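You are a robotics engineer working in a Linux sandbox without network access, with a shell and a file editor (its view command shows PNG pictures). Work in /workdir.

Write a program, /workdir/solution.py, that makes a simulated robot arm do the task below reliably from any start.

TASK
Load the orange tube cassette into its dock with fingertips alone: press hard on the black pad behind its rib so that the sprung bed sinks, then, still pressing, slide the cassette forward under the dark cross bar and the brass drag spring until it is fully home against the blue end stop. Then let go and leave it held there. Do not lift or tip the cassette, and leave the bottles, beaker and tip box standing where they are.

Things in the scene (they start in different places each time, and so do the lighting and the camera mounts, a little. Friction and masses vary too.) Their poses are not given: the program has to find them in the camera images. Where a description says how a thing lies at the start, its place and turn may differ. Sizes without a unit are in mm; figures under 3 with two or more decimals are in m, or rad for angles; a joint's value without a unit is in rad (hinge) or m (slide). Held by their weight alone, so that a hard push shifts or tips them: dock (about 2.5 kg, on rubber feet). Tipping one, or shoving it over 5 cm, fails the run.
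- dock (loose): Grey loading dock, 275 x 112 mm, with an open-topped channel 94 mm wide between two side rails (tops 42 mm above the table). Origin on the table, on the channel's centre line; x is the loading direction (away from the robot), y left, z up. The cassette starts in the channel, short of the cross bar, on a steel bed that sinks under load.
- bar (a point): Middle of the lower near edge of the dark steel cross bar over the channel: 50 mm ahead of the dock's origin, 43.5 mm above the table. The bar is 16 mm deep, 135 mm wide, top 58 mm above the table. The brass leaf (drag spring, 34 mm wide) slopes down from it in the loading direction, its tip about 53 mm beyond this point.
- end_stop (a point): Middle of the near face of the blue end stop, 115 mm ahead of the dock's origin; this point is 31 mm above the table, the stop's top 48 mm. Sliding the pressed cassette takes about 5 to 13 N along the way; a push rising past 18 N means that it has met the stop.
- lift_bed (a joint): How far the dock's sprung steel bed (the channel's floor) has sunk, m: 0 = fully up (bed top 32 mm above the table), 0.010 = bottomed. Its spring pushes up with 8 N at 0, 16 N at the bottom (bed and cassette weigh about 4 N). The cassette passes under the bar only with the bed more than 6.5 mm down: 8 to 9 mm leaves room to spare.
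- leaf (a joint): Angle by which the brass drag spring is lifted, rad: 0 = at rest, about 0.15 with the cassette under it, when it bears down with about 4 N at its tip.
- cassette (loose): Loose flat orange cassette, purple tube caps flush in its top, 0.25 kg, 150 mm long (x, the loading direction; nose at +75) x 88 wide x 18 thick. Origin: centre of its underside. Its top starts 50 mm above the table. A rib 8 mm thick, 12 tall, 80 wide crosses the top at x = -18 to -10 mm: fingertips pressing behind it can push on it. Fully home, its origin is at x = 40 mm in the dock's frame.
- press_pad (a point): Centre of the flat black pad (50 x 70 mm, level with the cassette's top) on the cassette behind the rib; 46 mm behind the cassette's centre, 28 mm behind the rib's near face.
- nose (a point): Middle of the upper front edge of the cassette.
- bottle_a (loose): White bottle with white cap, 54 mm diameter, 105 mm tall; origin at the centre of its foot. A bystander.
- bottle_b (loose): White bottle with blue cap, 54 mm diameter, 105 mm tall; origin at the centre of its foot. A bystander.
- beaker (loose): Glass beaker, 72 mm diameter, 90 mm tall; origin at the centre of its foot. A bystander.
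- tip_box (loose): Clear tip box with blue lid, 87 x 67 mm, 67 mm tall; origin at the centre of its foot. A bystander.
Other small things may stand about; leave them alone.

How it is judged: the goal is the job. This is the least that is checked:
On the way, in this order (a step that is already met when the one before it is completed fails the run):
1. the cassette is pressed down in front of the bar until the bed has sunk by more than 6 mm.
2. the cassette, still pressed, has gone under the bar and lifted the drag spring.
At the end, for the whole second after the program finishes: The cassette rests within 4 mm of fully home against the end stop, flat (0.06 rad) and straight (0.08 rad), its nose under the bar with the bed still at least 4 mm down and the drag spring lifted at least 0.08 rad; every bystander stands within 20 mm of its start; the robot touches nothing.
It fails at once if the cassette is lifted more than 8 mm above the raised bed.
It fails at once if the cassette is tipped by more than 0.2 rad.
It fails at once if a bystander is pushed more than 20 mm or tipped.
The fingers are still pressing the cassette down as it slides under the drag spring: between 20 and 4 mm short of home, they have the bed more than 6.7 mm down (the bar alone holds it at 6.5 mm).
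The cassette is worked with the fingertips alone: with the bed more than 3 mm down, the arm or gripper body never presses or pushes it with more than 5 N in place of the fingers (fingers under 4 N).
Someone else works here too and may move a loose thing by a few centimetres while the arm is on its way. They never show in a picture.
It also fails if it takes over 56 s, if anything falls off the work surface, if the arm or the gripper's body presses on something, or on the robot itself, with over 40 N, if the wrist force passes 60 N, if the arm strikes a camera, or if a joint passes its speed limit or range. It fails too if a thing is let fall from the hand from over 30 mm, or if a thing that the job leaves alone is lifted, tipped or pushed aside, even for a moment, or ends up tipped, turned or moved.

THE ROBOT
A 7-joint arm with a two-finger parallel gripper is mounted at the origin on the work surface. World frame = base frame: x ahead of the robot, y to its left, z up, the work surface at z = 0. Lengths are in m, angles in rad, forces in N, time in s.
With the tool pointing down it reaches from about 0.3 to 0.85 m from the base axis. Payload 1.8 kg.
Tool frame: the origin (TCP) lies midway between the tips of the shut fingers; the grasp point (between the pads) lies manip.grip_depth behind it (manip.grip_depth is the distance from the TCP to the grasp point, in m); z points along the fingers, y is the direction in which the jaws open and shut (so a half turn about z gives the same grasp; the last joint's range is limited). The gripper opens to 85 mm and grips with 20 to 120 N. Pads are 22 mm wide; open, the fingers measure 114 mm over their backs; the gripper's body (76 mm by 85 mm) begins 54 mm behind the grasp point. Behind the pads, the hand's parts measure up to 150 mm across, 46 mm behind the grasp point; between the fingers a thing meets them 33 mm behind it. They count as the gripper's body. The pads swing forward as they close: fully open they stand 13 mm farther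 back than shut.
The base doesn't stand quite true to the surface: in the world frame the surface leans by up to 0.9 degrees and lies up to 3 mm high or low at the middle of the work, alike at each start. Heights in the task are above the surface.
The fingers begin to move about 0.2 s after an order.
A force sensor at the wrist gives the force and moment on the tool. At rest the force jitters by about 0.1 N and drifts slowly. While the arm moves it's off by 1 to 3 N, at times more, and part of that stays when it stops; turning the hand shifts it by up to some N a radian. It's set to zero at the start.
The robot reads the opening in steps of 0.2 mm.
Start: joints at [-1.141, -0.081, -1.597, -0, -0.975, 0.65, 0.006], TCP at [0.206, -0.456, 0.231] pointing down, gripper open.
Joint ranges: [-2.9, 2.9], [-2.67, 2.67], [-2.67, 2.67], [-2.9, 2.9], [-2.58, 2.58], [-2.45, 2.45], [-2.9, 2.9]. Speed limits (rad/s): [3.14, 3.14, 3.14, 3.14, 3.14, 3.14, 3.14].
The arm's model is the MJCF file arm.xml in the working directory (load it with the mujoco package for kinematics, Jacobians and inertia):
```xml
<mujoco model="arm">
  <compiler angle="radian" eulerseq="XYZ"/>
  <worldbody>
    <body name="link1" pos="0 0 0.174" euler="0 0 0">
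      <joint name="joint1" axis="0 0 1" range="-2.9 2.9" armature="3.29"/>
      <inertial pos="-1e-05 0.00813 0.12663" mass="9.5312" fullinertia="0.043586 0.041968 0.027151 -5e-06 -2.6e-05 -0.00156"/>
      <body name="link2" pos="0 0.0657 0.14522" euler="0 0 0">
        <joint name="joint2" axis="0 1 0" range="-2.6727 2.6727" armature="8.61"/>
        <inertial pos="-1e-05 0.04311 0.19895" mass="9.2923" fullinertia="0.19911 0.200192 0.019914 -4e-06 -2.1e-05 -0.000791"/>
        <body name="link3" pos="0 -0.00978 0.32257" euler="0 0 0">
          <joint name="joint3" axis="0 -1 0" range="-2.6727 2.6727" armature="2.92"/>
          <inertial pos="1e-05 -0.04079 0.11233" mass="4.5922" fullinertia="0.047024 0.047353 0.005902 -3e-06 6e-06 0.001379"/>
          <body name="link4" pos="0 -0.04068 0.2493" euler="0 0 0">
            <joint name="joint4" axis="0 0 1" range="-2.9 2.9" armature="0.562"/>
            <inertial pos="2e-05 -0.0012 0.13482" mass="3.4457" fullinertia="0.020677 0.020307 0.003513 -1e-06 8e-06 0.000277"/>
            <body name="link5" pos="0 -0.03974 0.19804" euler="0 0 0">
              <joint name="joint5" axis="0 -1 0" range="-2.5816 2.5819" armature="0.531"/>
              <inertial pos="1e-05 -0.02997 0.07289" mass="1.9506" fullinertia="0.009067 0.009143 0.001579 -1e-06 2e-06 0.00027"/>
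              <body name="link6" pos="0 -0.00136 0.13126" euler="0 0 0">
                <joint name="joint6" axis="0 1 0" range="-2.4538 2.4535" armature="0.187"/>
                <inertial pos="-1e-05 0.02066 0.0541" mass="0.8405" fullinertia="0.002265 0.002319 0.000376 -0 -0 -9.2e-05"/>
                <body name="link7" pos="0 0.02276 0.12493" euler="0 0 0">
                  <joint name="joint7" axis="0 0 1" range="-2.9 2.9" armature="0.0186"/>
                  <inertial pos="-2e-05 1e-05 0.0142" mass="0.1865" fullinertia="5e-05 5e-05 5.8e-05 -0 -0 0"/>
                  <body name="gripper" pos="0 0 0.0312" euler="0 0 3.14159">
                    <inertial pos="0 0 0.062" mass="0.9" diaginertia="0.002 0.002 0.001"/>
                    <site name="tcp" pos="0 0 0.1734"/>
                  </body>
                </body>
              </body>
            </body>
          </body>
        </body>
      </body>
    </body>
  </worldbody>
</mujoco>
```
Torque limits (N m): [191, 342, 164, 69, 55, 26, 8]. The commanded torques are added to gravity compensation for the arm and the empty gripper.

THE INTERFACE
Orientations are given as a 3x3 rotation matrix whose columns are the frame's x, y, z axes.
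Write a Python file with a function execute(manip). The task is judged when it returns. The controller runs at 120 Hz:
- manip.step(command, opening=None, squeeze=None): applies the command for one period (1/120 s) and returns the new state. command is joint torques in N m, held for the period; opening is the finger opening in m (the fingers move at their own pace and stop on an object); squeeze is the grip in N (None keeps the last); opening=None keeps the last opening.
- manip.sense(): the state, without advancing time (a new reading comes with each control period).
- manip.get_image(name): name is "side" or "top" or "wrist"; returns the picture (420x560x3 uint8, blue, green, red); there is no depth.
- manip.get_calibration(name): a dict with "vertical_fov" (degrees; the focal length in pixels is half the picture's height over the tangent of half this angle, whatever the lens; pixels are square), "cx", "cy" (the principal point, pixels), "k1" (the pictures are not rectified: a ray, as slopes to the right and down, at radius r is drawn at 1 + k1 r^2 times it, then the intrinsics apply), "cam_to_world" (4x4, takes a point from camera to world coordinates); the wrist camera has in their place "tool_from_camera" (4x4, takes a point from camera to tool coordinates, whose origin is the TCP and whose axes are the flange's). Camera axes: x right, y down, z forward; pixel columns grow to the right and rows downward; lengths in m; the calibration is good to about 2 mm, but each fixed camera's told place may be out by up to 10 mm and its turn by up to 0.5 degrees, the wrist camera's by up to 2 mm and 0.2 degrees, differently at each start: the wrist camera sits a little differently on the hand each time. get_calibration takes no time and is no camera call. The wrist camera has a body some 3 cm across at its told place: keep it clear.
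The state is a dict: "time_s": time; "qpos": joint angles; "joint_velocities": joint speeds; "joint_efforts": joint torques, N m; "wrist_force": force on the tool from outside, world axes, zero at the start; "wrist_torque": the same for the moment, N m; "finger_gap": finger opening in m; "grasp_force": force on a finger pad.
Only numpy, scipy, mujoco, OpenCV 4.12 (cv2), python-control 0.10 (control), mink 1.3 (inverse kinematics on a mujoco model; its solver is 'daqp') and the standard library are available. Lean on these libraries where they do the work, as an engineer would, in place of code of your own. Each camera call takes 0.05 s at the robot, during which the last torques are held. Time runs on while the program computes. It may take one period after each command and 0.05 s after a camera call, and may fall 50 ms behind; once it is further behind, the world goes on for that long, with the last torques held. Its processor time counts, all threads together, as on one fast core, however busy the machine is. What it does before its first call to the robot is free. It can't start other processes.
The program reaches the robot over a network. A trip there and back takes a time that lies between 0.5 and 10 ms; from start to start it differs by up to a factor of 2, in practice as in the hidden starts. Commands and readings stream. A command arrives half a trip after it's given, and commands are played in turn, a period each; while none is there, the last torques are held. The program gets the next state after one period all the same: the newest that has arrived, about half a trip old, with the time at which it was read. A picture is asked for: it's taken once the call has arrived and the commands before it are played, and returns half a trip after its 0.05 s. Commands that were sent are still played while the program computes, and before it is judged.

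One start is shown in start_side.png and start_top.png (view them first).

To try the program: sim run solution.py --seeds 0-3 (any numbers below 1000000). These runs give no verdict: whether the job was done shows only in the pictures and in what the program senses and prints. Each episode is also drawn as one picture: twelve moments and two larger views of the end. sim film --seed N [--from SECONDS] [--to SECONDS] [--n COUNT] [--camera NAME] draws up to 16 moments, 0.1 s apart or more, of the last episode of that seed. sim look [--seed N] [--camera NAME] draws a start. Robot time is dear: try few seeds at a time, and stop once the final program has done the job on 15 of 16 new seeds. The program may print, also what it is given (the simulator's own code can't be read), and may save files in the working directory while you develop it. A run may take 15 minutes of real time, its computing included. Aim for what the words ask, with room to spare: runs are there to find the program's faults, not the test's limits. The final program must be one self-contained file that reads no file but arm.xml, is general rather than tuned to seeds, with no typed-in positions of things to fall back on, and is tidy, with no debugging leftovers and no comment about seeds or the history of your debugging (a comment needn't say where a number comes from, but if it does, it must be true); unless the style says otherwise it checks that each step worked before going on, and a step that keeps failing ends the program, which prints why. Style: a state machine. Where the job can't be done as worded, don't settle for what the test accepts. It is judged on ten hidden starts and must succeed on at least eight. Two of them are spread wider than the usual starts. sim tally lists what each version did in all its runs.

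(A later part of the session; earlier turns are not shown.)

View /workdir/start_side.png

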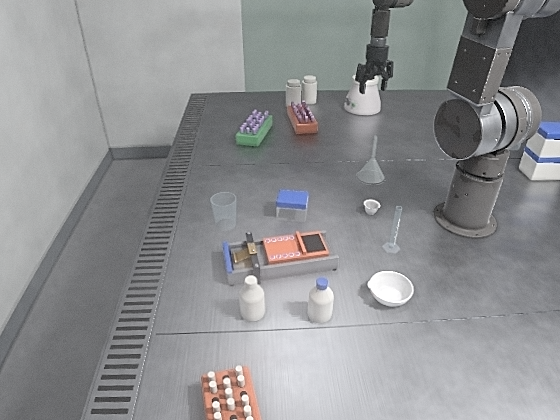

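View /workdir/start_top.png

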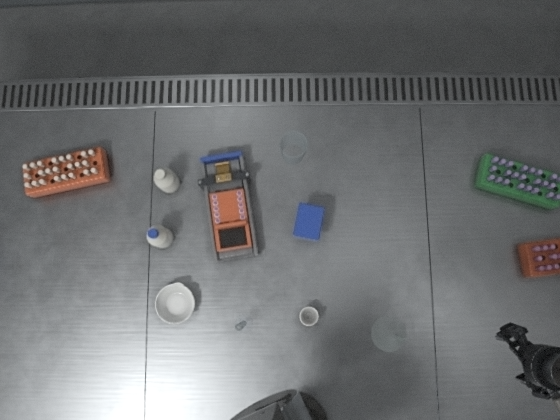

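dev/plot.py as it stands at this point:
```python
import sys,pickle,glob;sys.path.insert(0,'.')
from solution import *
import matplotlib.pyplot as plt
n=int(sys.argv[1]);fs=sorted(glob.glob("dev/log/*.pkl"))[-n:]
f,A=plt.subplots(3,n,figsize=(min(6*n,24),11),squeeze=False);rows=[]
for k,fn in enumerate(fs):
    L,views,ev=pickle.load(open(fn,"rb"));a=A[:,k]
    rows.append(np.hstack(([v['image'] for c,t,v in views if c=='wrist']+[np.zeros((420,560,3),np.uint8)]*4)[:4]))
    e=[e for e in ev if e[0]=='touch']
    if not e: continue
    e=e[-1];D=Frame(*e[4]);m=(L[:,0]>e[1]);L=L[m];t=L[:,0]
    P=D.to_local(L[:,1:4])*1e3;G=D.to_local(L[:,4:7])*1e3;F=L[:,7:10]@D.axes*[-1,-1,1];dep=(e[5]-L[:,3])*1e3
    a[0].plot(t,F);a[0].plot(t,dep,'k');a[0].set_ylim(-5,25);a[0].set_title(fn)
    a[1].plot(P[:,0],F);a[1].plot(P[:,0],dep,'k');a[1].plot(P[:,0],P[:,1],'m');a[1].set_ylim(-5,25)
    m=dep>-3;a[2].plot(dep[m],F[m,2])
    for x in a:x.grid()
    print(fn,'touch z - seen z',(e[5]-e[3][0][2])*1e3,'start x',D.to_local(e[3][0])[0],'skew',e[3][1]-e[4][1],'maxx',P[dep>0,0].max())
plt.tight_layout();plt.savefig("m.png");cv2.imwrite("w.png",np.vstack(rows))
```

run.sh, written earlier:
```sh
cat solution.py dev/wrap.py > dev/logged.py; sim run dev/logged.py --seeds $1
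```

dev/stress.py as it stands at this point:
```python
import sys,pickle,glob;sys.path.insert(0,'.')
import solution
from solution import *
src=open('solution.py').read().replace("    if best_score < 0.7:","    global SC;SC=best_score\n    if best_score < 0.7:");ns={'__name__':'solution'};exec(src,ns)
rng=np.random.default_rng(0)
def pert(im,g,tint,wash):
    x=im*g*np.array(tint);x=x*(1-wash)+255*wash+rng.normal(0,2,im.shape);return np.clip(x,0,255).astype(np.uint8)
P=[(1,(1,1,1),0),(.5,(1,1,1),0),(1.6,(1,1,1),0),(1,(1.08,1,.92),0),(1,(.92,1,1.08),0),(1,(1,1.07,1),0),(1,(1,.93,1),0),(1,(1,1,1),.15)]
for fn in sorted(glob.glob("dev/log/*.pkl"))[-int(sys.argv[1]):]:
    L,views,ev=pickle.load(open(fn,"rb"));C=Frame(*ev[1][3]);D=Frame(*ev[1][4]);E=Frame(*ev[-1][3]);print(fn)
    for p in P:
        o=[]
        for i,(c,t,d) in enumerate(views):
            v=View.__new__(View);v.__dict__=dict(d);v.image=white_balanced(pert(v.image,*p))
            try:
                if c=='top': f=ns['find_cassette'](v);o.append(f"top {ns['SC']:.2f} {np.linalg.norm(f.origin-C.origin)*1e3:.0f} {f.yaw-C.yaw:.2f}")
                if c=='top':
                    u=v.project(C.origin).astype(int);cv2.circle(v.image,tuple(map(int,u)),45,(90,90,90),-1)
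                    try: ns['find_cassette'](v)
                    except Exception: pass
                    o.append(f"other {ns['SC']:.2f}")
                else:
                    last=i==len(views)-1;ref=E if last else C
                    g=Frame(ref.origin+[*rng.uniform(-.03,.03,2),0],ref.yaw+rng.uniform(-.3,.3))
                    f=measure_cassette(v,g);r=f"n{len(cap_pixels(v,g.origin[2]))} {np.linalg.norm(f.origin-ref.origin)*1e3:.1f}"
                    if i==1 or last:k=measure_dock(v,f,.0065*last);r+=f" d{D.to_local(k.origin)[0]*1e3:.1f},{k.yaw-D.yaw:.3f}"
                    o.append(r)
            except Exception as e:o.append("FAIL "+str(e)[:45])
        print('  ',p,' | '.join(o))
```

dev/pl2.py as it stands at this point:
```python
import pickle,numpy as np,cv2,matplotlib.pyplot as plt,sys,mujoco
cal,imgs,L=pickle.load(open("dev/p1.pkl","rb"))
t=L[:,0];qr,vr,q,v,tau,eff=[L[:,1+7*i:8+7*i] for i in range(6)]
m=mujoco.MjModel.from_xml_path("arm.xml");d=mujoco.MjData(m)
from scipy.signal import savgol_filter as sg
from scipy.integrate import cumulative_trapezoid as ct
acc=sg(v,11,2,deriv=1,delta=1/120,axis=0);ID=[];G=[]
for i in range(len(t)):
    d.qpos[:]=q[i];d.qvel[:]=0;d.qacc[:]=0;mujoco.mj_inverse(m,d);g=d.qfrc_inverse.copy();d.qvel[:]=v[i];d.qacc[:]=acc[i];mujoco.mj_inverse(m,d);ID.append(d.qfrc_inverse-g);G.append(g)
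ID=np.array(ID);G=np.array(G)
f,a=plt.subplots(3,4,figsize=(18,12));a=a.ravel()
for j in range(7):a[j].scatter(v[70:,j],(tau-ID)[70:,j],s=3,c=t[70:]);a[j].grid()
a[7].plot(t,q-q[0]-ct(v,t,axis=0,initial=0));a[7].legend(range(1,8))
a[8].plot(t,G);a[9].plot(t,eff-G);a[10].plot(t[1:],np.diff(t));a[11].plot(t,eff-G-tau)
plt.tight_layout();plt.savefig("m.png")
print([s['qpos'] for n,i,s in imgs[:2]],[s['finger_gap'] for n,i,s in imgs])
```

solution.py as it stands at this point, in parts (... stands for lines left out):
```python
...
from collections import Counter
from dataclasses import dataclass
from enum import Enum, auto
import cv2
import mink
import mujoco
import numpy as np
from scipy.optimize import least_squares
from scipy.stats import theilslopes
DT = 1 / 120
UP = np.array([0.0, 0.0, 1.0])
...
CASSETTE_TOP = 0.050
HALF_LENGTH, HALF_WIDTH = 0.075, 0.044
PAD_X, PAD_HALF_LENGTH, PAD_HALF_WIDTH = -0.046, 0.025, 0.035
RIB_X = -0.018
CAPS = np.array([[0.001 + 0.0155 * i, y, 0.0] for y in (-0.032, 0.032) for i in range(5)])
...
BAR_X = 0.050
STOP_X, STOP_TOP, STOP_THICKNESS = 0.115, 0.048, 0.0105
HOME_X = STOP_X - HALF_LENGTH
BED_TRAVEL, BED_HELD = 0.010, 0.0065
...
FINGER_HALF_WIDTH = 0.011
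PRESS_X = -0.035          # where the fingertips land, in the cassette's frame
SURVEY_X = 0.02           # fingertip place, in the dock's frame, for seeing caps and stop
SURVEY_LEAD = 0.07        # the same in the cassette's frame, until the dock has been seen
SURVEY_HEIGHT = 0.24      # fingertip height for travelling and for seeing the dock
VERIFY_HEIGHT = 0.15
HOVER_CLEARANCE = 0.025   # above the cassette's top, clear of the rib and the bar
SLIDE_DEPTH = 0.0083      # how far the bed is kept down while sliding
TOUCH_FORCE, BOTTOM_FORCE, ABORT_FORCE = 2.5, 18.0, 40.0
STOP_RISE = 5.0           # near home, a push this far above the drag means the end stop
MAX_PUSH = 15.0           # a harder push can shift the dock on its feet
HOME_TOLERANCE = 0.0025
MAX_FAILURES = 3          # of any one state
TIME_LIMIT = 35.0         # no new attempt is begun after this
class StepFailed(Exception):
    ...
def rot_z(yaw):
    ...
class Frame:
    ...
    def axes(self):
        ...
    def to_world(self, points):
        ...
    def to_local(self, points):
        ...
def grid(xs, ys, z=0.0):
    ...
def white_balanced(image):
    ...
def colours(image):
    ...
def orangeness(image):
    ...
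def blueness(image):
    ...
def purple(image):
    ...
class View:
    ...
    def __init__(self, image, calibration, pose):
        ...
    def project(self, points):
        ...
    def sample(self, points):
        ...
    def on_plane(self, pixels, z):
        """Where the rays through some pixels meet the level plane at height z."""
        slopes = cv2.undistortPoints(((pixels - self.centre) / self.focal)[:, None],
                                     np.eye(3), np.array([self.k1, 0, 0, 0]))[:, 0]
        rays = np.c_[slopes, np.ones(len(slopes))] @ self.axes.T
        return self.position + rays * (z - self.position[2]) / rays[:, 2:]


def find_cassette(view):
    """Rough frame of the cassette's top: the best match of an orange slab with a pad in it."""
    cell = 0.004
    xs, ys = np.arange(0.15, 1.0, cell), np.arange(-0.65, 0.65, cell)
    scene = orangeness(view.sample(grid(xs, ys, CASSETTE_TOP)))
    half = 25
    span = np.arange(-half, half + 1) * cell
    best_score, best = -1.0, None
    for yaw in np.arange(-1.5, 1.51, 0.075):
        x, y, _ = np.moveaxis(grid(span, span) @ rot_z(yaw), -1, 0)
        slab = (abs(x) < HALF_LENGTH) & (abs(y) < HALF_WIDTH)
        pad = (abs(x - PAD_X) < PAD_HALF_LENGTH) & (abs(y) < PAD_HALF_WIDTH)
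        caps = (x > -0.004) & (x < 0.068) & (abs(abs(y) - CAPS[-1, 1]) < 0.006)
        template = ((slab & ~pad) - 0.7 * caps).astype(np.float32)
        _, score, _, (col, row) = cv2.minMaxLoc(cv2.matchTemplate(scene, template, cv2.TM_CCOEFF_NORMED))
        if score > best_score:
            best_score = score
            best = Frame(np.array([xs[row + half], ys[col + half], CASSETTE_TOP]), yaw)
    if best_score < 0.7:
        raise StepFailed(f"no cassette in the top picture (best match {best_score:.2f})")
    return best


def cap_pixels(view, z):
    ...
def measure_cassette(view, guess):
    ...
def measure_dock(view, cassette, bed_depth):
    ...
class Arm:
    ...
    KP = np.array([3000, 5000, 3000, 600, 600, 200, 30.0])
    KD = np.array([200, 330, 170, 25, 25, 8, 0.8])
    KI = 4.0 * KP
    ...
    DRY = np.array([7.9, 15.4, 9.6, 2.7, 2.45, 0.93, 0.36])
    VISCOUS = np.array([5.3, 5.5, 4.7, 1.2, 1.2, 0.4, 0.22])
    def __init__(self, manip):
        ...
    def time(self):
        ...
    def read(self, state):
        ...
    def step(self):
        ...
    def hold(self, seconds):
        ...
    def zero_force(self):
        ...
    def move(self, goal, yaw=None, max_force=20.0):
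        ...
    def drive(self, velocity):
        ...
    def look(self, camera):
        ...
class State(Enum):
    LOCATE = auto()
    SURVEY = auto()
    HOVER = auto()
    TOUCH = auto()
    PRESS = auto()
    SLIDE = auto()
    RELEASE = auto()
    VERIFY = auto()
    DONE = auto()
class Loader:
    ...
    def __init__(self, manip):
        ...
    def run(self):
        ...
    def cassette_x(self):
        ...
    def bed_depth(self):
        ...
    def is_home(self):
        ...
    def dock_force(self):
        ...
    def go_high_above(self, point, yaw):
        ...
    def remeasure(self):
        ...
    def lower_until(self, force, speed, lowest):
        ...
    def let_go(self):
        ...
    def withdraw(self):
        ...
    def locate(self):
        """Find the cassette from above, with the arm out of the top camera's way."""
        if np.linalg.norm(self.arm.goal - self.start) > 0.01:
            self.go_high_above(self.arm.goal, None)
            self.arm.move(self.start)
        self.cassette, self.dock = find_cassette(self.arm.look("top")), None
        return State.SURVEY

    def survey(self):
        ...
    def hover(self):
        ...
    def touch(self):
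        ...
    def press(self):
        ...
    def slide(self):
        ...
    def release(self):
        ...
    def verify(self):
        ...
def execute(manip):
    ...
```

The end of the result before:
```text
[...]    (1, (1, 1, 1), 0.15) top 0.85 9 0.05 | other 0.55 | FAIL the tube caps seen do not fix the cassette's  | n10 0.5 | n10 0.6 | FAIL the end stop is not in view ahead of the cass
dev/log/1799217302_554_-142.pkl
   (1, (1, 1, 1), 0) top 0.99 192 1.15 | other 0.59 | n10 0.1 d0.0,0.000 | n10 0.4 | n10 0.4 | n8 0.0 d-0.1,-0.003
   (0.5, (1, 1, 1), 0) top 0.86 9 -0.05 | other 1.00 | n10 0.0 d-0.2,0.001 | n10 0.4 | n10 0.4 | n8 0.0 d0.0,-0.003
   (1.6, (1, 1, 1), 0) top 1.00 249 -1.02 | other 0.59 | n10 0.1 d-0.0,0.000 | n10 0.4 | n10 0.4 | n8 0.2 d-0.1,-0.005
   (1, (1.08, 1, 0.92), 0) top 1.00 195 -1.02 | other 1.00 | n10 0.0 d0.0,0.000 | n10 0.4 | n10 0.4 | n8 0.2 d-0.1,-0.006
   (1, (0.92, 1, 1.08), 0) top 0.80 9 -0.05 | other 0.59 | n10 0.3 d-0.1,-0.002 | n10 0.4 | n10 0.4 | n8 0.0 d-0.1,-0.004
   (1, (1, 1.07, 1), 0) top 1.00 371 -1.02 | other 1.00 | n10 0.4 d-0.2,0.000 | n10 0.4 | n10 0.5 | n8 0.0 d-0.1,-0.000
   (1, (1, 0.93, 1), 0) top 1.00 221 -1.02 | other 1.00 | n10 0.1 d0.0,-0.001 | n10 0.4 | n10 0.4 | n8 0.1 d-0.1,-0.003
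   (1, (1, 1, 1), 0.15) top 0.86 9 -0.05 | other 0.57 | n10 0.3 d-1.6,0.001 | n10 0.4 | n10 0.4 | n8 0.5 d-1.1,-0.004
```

```bash
cd /workdir; python - <<'E'
s=open('solution.py').read()
def rep(a,b):
    global s
    assert s.count(a)==1,a
    s=s.replace(a,b)
rep("""        _, score, _, (col, row) = cv2.minMaxLoc(cv2.matchTemplate(scene, template, cv2.TM_CCOEFF_NORMED))
""","""        scores = cv2.matchTemplate(scene, template, cv2.TM_CCOEFF_NORMED)
        _, score, _, (col, row) = cv2.minMaxLoc(np.where(has_orange, scores, 0))
""")
rep("    best_score, best = -1.0","    has_orange = cv2.blur(scene, (len(span), len(span)))[half:-half, half:-half] > 0.03\n    best_score, best = -1.0")
rep("best_score < 0.7","best_score < 0.66")
open('solution.py','w').write(s)
E
sed -i 's/< 0.7/< 0.66/g' dev/stress.py; python dev/stress.py 4 | cut -c1-75
```

```text
dev/log/1799217302_462_246.pkl
   (1, (1, 1, 1), 0) top 0.82 15 -0.07 | other 0.57 | n10 0.3 d-0.1,0.004 |
   (0.5, (1, 1, 1), 0) top 0.83 15 -0.07 | other 0.56 | n10 0.2 d-0.2,0.007
   (1.6, (1, 1, 1), 0) FAIL no cassette in the top picture (best match 0. |
   (1, (1.08, 1, 0.92), 0) top 0.82 15 -0.07 | other 0.57 | n10 0.1 d-0.0,-
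   (1, (0.92, 1, 1.08), 0) top 0.82 15 -0.07 | other 0.57 | n10 0.2 d-0.1,0
   (1, (1, 1.07, 1), 0) top 0.82 15 -0.07 | other 0.57 | n10 0.2 d-0.2,0.00
   (1, (1, 0.93, 1), 0) top 0.82 15 -0.07 | other 0.57 | n10 0.3 d-0.2,-0.0
   (1, (1, 1, 1), 0.15) top 0.86 15 0.00 | other 0.56 | n10 0.4 d-1.7,0.008
dev/log/1799217302_474_-98.pkl
   (1, (1, 1, 1), 0) top 0.82 7 -0.00 | other 0.55 | n10 0.5 d-0.2,0.000 | 
   (0.5, (1, 1, 1), 0) top 0.87 4 -0.00 | other 0.55 | n10 0.4 d-0.2,-0.004
   (1.6, (1, 1, 1), 0) top 0.82 7 -0.00 | other 0.53 | n10 0.5 d-0.3,0.001 
   (1, (1.08, 1, 0.92), 0) top 0.82 8 0.07 | other 0.56 | n10 0.5 d-0.2,-0.
   (1, (0.92, 1, 1.08), 0) top 0.82 4 -0.00 | other 0.55 | n10 0.3 d-0.2,-0
   (1, (1, 1.07, 1), 0) top 0.82 4 -0.00 | other 0.55 | n10 0.6 d-0.2,0.001
   (1, (1, 0.93, 1), 0) top 0.82 7 -0.00 | other 0.55 | n10 0.4 d-0.2,0.002
   (1, (1, 1, 1), 0.15) top 0.87 4 -0.00 | other 0.55 | n10 0.4 d-1.0,-0.00
dev/log/1799217302_550_-46.pkl
   (1, (1, 1, 1), 0) top 0.82 9 0.05 | other 0.56 | n10 0.5 d-0.3,0.008 | n
   (0.5, (1, 1, 1), 0) top 0.84 9 0.05 | other 0.55 | n10 0.2 d-0.6,0.001 |
   (1.6, (1, 1, 1), 0) top 0.78 12 0.05 | other 0.51 | n10 0.3 d-0.3,0.007 
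   (1, (1.08, 1, 0.92), 0) top 0.82 9 0.05 | other 0.55 | n10 0.2 d-0.3,0.0
   (1, (0.92, 1, 1.08), 0) top 0.82 9 0.05 | other 0.56 | n10 0.2 d-0.3,0.0
   (1, (1, 1.07, 1), 0) top 0.82 9 0.05 | other 0.55 | n10 0.4 d-0.3,0.007 
   (1, (1, 0.93, 1), 0) top 0.82 9 0.05 | other 0.55 | n10 0.3 d-0.3,0.006 
   (1, (1, 1, 1), 0.15) top 0.85 9 0.05 | other 0.55 | FAIL the tube caps s
dev/log/1799217302_554_-142.pkl
   (1, (1, 1, 1), 0) top 0.80 9 -0.05 | other 0.59 | n10 0.1 d0.0,0.000 | n
   (0.5, (1, 1, 1), 0) top 0.86 9 -0.05 | other 0.58 | n10 0.0 d-0.2,0.001 
   (1.6, (1, 1, 1), 0) top 0.79 9 -0.05 | other 0.59 | n10 0.1 d-0.0,0.000 
   (1, (1.08, 1, 0.92), 0) top 0.80 9 -0.05 | other 0.59 | n10 0.0 d0.0,0.0
   (1, (0.92, 1, 1.08), 0) top 0.80 9 -0.05 | other 0.59 | n10 0.3 d-0.1,-0
   (1, (1, 1.07, 1), 0) top 0.80 9 -0.05 | other 0.59 | n10 0.4 d-0.2,0.000
   (1, (1, 0.93, 1), 0) top 0.80 9 -0.05 | other 0.59 | n10 0.1 d0.0,-0.001
   (1, (1, 1, 1), 0.15) top 0.86 9 -0.05 | other 0.57 | n10 0.3 d-1.6,0.001
```

```bash
cd /workdir; sed -i 's/best_score < 0.66/best_score < 0.6/' solution.py; sed -i 's/< 0.66/< 0.6/g' dev/stress.py; rm -f dev/looks; for s in $(seq 20 43); do sim look --seed $s --camera top | cut -d' ' -f2 >> dev/looks; done; python - <<'E'
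import sys,pickle
src=open('solution.py').read().replace("    if best_score < 0.6:","    global SC;SC=best_score\n    if best_score < 0.0:");ns={'__name__':'__main__'};exec(src,ns)
import cv2,numpy as np
cal=pickle.load(open("dev/p1.pkl","rb"))[0]['top'];T=[]
for fn in open('dev/looks').read().split():
    v=ns['View'](cv2.imread(fn),cal,cal['cam_to_world']);f=ns['find_cassette'](v);im=cv2.imread(fn)
    P=v.project(f.to_world([[-.075,-.044,0],[.075,-.044,0],[.11,0,0],[.075,.044,0],[-.075,.044,0]]))
    cv2.polylines(im,[P.astype(np.int32)],True,(0,255,0),1);im=im[90:350,100:460].copy();cv2.putText(im,f"{ns['SC']:.2f} {f.yaw:.2f}",(5,20),0,.6,(0,255,255),2);T.append(im)
cv2.imwrite('m.png',np.vstack([np.hstack(T[i:i+6]) for i in range(0,24,6)]))
E
```

View /workdir/m.png

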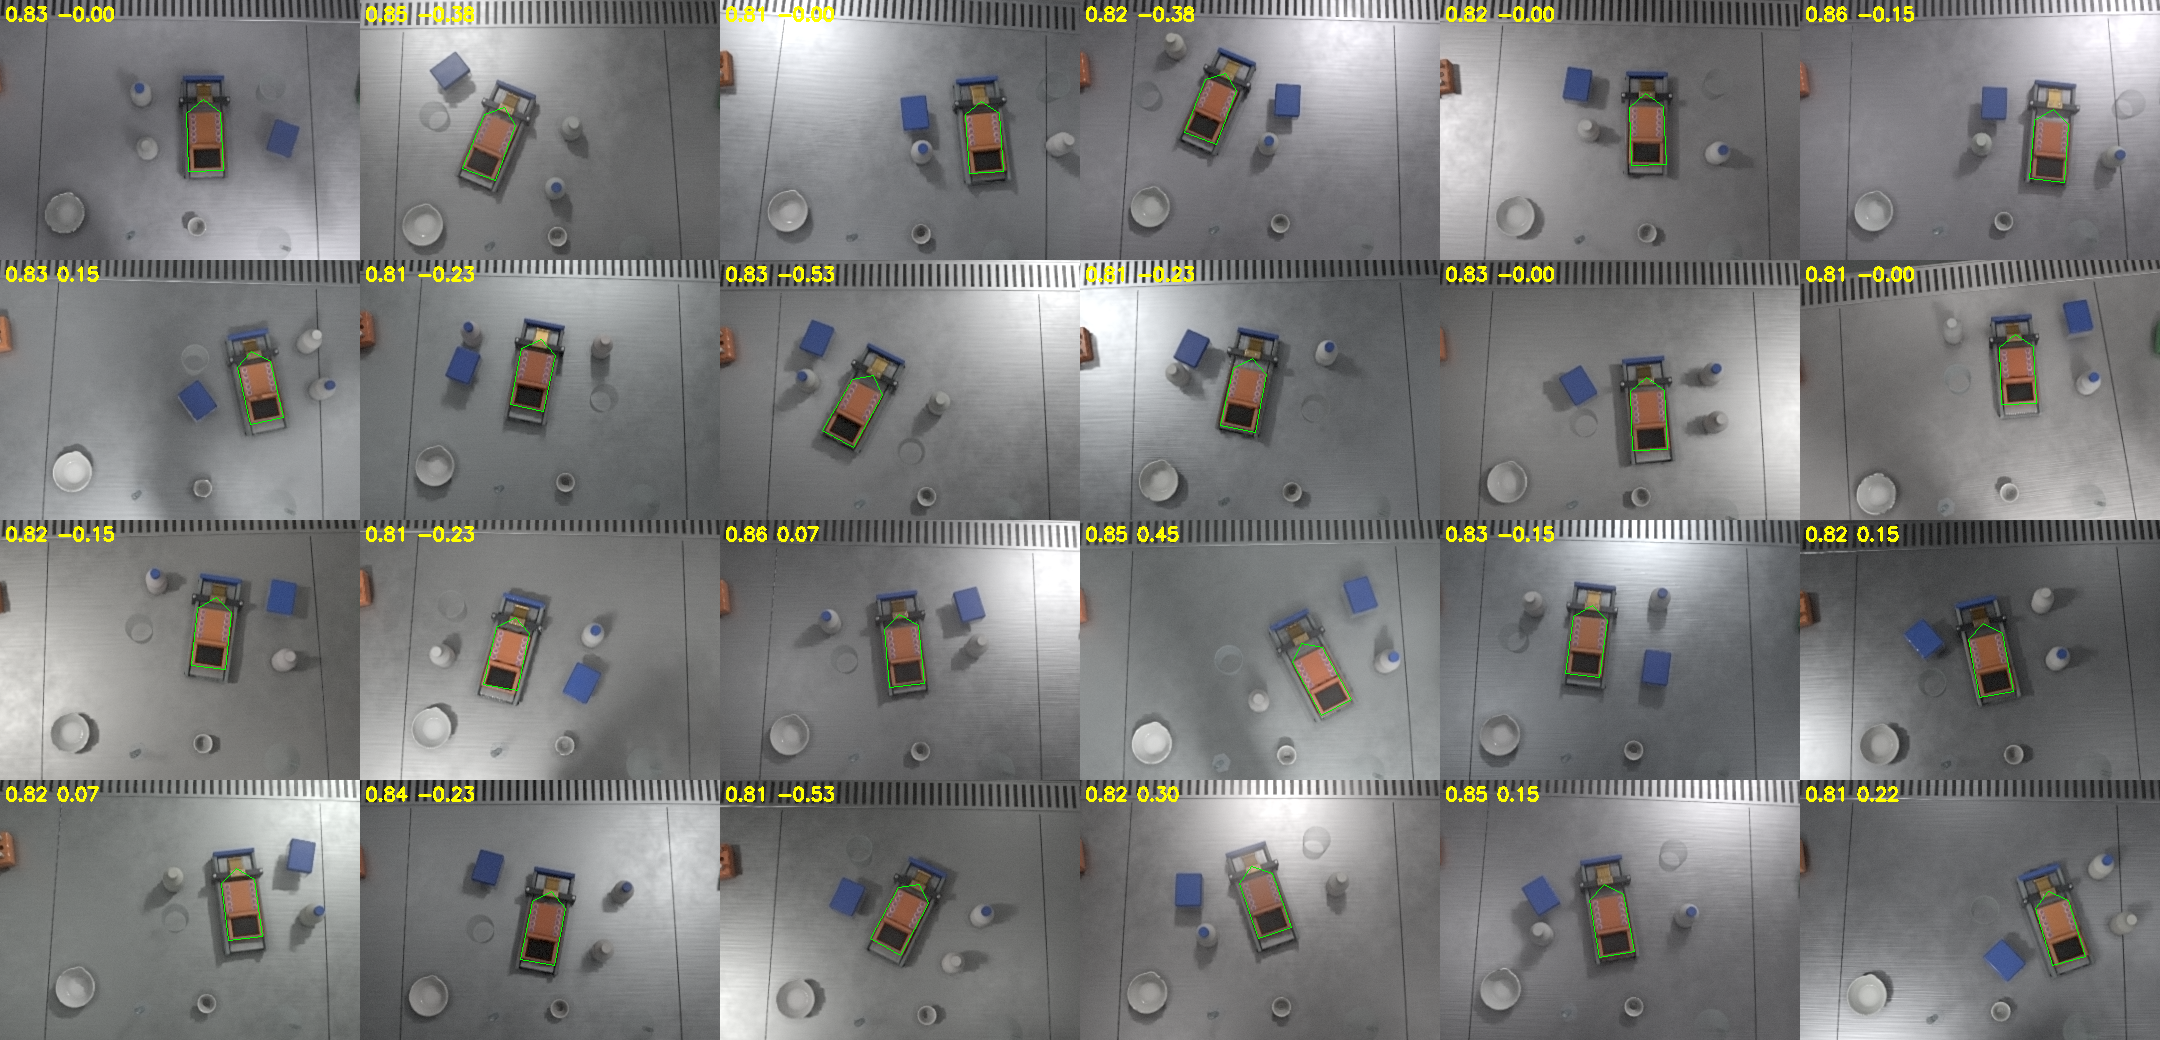

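```bash
cd /workdir; sh dev/run.sh 21,23,35,41; python dev/plot.py 4
```

View /workdir/m.png

View /workdir/w.png

```text
seed 21: ran (20.41 s, 0.17 s of it while the program computed)
  peaks (forces smoothed over 0.04 s; joint_speed as a share of its limit): {'wrist_N': 20.35, 'joint_speed': 0.34}
  printed:
    19.0 s: loaded; seen -0.1 mm from the stop, 0.000 rad askew
    dev/log/1799217537_510_130.pkl
seed 23: ran (20.87 s, 0.17 s of it while the program computed)
  peaks (forces smoothed over 0.04 s; joint_speed as a share of its limit): {'wrist_N': 20.05, 'joint_speed': 0.32}
  printed:
    19.5 s: loaded; seen -0.1 mm from the stop, 0.000 rad askew
    dev/log/1799217537_562_130.pkl
seed 35: ran (20.3 s, 0.14 s of it while the program computed)
  peaks (forces smoothed over 0.04 s; joint_speed as a share of its limit): {'wrist_N': 20.68, 'joint_speed': 0.26}
  printed:
    18.9 s: loaded; seen 0.4 mm from the stop, 0.007 rad askew
    dev/log/1799217537_462_-138.pkl
seed 41: ran (20.37 s, 0.16 s of it while the program computed)
  peaks (forces smoothed over 0.04 s; joint_speed as a share of its limit): {'wrist_N': 20.45, 'joint_speed': 0.3}
  printed:
    19.0 s: loaded; seen 0.1 mm from the stop, 0.000 rad askew
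    dev/log/1799217537_522_-2.pkl
seed 21 drawn, picture: /workdir/pics/film_15_21.png
seed 23 drawn, picture: /workdir/pics/film_15_23.png
seed 35 drawn, picture: /workdir/pics/film_15_35.png
seed 41 drawn, picture: /workdir/pics/film_15_41.png
4 run
dev/log/1799217537_462_-138.pkl touch z - seen z 0.3292573021697401 start x -0.05802725435806934 skew 0.0019722186394218744 maxx 5.988373845455465
dev/log/1799217537_510_130.pkl touch z - seen z -1.6807204367987258 start x -0.044224559137614305 skew -0.013769868163857446 maxx 7.065667542079587
dev/log/1799217537_522_-2.pkl touch z - seen z -2.2330168191662185 start x -0.038244703846290716 skew 0.002083692145267324 maxx 7.083843512696427
dev/log/1799217537_562_130.pkl touch z - seen z -2.690732538195642 start x -0.04327030877346043 skew -2.084864250329055e-05 maxx 6.806372700363349
```

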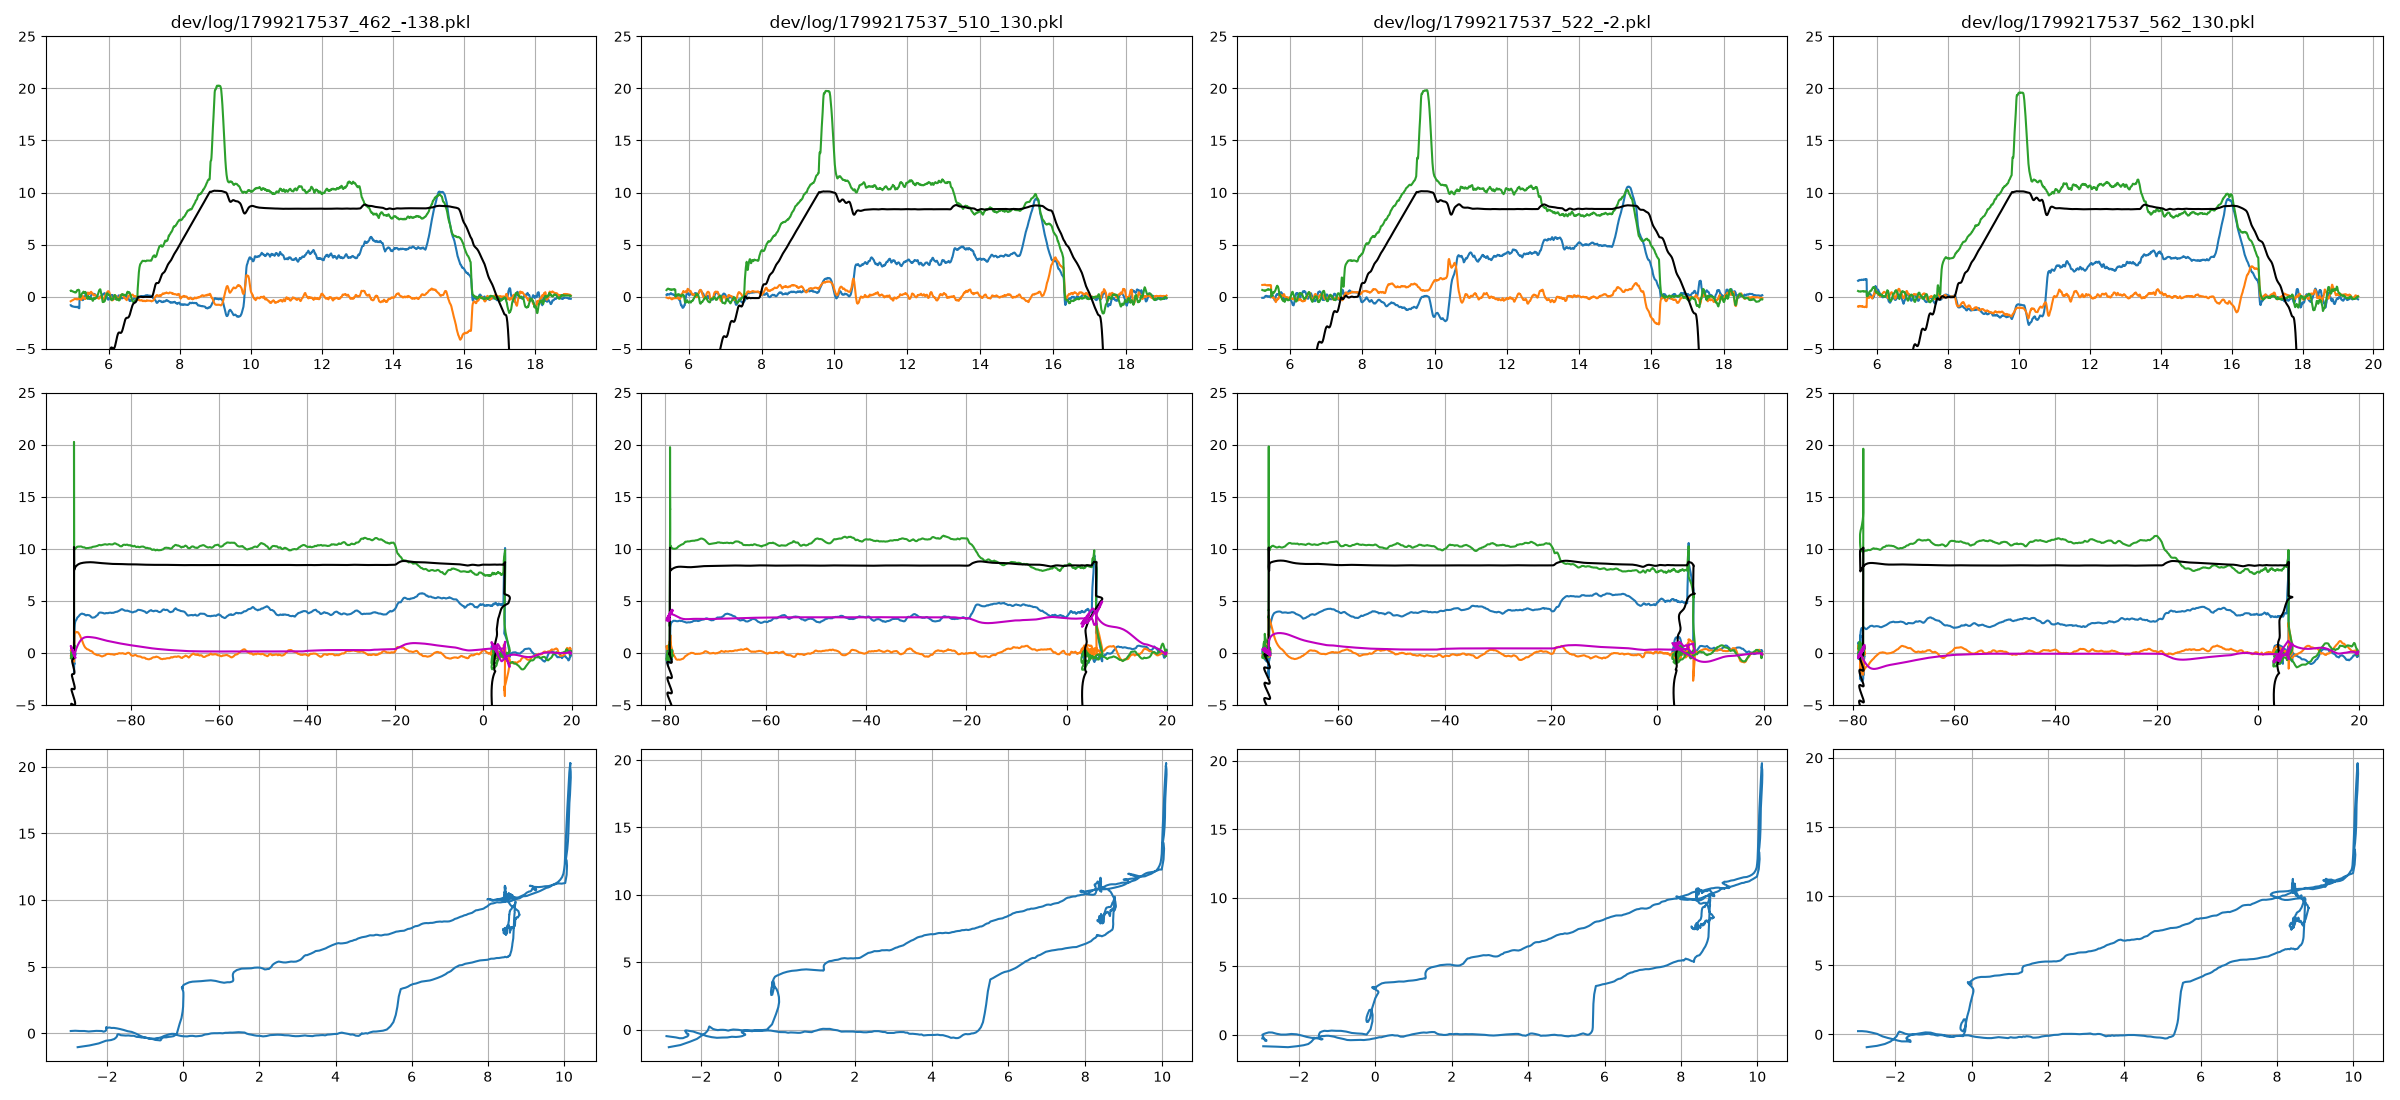

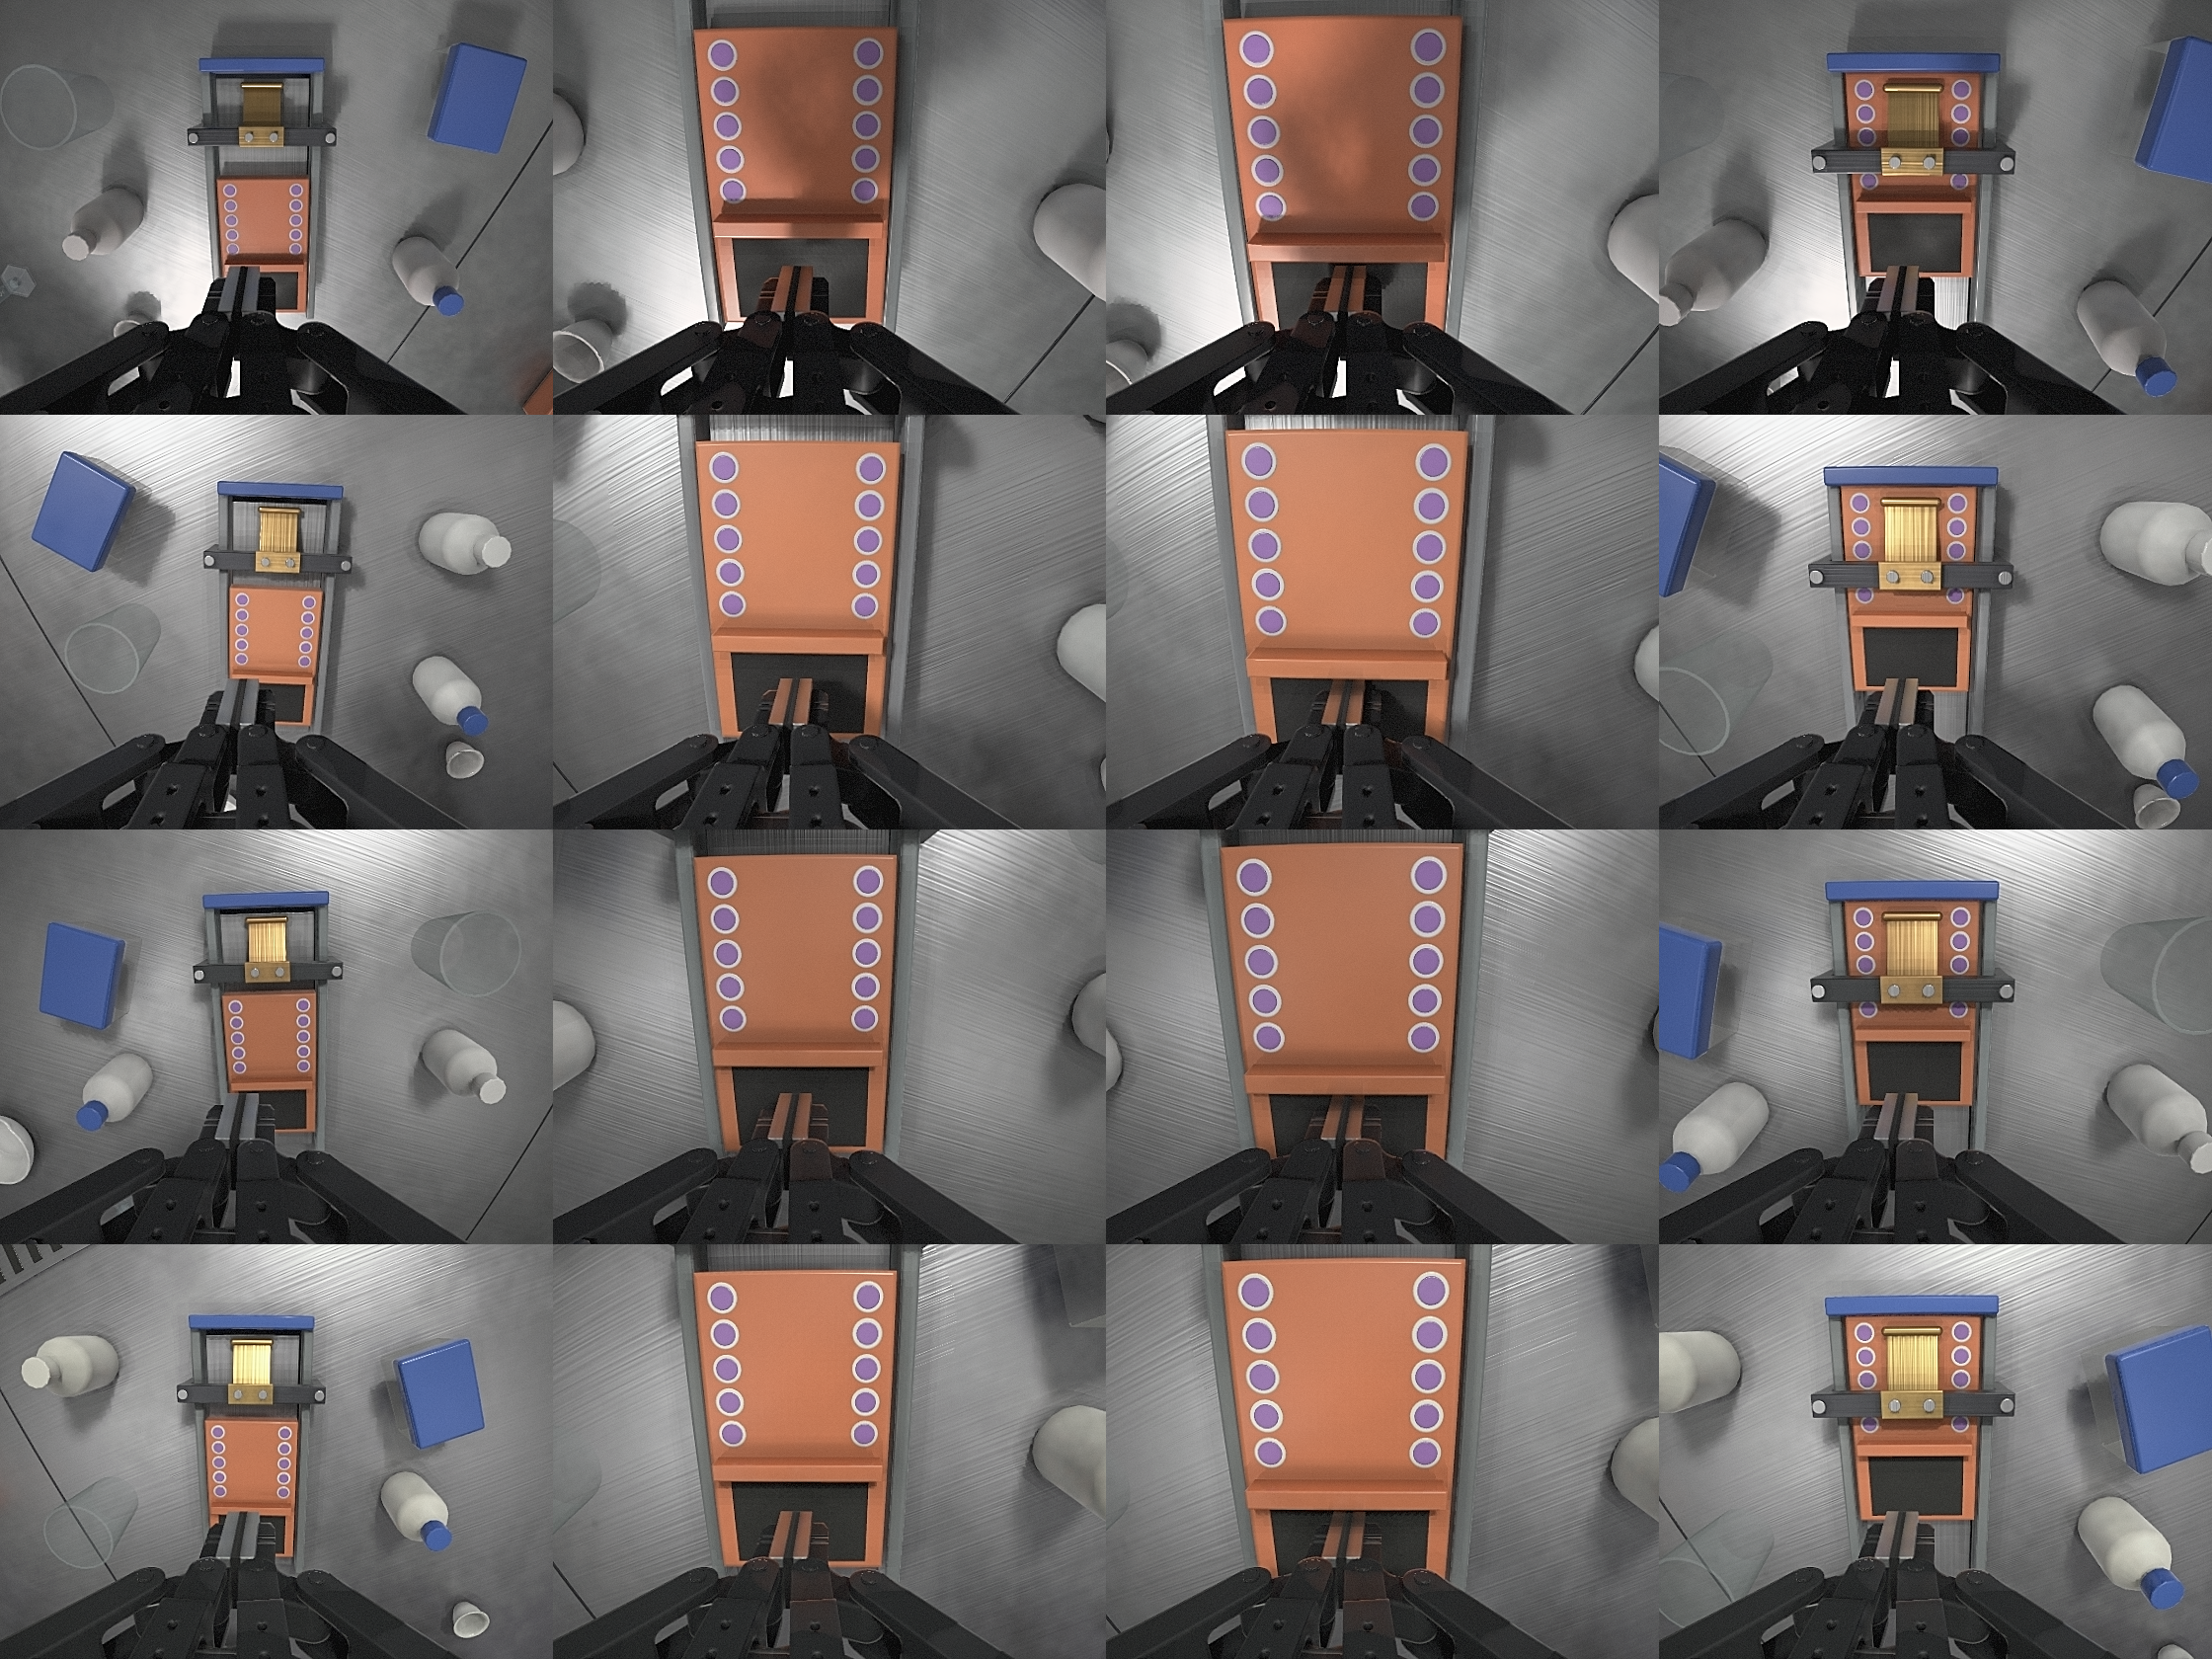

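```bash
cd /workdir; cat solution.py > dev/inject.py; cat >> dev/inject.py <<'E'

def execute(manip):
    L=Loader(manip);done=set()
    def shift(d,a):
        new=Frame(L.cassette.to_world(d),L.cassette.yaw+a)
        if L.dock: L.dock=Frame(new.to_world(L.cassette.to_local(L.dock.origin)),L.dock.yaw+a)
        L.cassette=new
    lo,su,sl=L.locate,L.survey,L.slide
    mode=None
    def locate():
        nonlocal mode
        r=lo()
        if 'l' not in done:
            done.add('l');mode=L.cassette.origin[1]>0;print('mode',mode)
            shift([0.04,0.02,0] if mode else [-0.035,-0.03,0],0.2)
        return r
    def survey():
        r=su()
        if 's' not in done and mode: done.add('s');shift([0.025,-0.02,0],-0.12)
        return r
    def slide():
        if 'd' not in done and not mode:
            done.add('d');dr=L.arm.drive
            def drive(v):
                if L.cassette_x()>0.032: L.arm.drive=dr;raise StepFailed("injected")
                dr(v)
            L.arm.drive=drive
        return sl()
    L.locate,L.survey,L.slide=locate,survey,slide
    L.run()
E
sim run dev/inject.py --seeds 21,35
python - <<'E'
from solution import *
class Fake:
    def __init__(s): s.q=np.array([-1.141,-0.076,-1.61,0,-0.977,0.65,0.006]);s.arm=None;s.Q=[];s.V=[]
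    def sense(s): return dict(qpos=s.q,joint_velocities=np.zeros(7),wrist_force=np.zeros(3),time_s=0)
    def step(s,*a,**k): s.q=s.arm.plan.q;s.Q.append(s.q);s.V.append(s.arm.joint_speed);return s.sense()
np.set_printoptions(precision=2,suppress=True)
for x,y,yaw in [(.38,0,.9),(.38,.33,-.8),(.38,-.3,.8),(.66,.3,.8),(.66,-.3,-.8),(.68,0,0),(.4,.33,.9)]:
    f=Fake();a=f.arm=Arm(f);C=Frame(np.array([x,y,0]),yaw)
    for p in ([.07,0,.24],[-.035,0,.04],[.06,0,.04],[.07,0,.15]):a.move(C.to_world(p),yaw)
    print(x,y,yaw,np.min(f.Q,0),np.max(f.Q,0),abs(np.array(f.V)).max().round(2))
E
```

```text
seed 21: ran (25.24 s, 0.11 s of it while the program computed)
  peaks (forces smoothed over 0.04 s; joint_speed as a share of its limit): {'wrist_N': 20.13, 'joint_speed': 0.33}
  printed:
    mode True
    6.5 s: HOVER failed: the cassette has been moved by 32 mm
    23.8 s: loaded; seen -0.1 mm from the stop, -0.005 rad askew
seed 35: ran (29.82 s)
  peaks (forces smoothed over 0.04 s; joint_speed as a share of its limit): {'wrist_N': 20.54, 'joint_speed': 0.24}
  printed:
    mode False
    14.7 s: SLIDE failed: injected
    28.4 s: loaded; seen 0.6 mm from the stop, 0.011 rad askew
seed 21 drawn, picture: /workdir/pics/film_17_21.png
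seed 35 drawn, picture: /workdir/pics/film_17_35.png
2 run
0.38 0 0.9 [-1.14 -0.46 -2.2  -0.   -1.16  0.3  -0.97] [ 0.14 -0.08 -1.61  0.   -0.89  0.65  0.01] 1.05
0.38 0.33 -0.8 [-1.14 -0.58 -1.96 -0.   -1.22  0.41  0.01] [ 0.79  0.11 -1.55  0.01 -0.81  0.67  1.59] 1.47
0.38 -0.3 0.8 [-1.14 -0.15 -1.88 -0.   -1.01  0.4  -1.53] [-0.52  0.06 -1.59  0.   -0.82  0.66  0.01] 0.97
0.66 0.3 0.8 [-1.14 -0.32 -1.8  -0.   -1.08  0.59 -0.39] [ 0.46  0.85 -0.62  0.01 -0.56  1.17  0.07] 1.2
0.66 -0.3 -0.8 [-1.14 -0.08 -1.61 -0.   -0.98  0.65  0.01] [-0.4   0.85 -0.62  0.   -0.56  1.17  0.4 ] 0.87
0.68 0 0 [-1.14 -0.13 -1.65 -0.   -1.    0.58  0.  ] [ 0.    0.73 -0.8   0.   -0.63  1.04  0.14] 0.87
0.4 0.33 0.9 [-1.14 -0.6  -1.98 -0.   -1.23  0.4  -0.22] [ 0.72  0.29 -1.35  0.01 -0.75  0.75  0.07] 1.59
```

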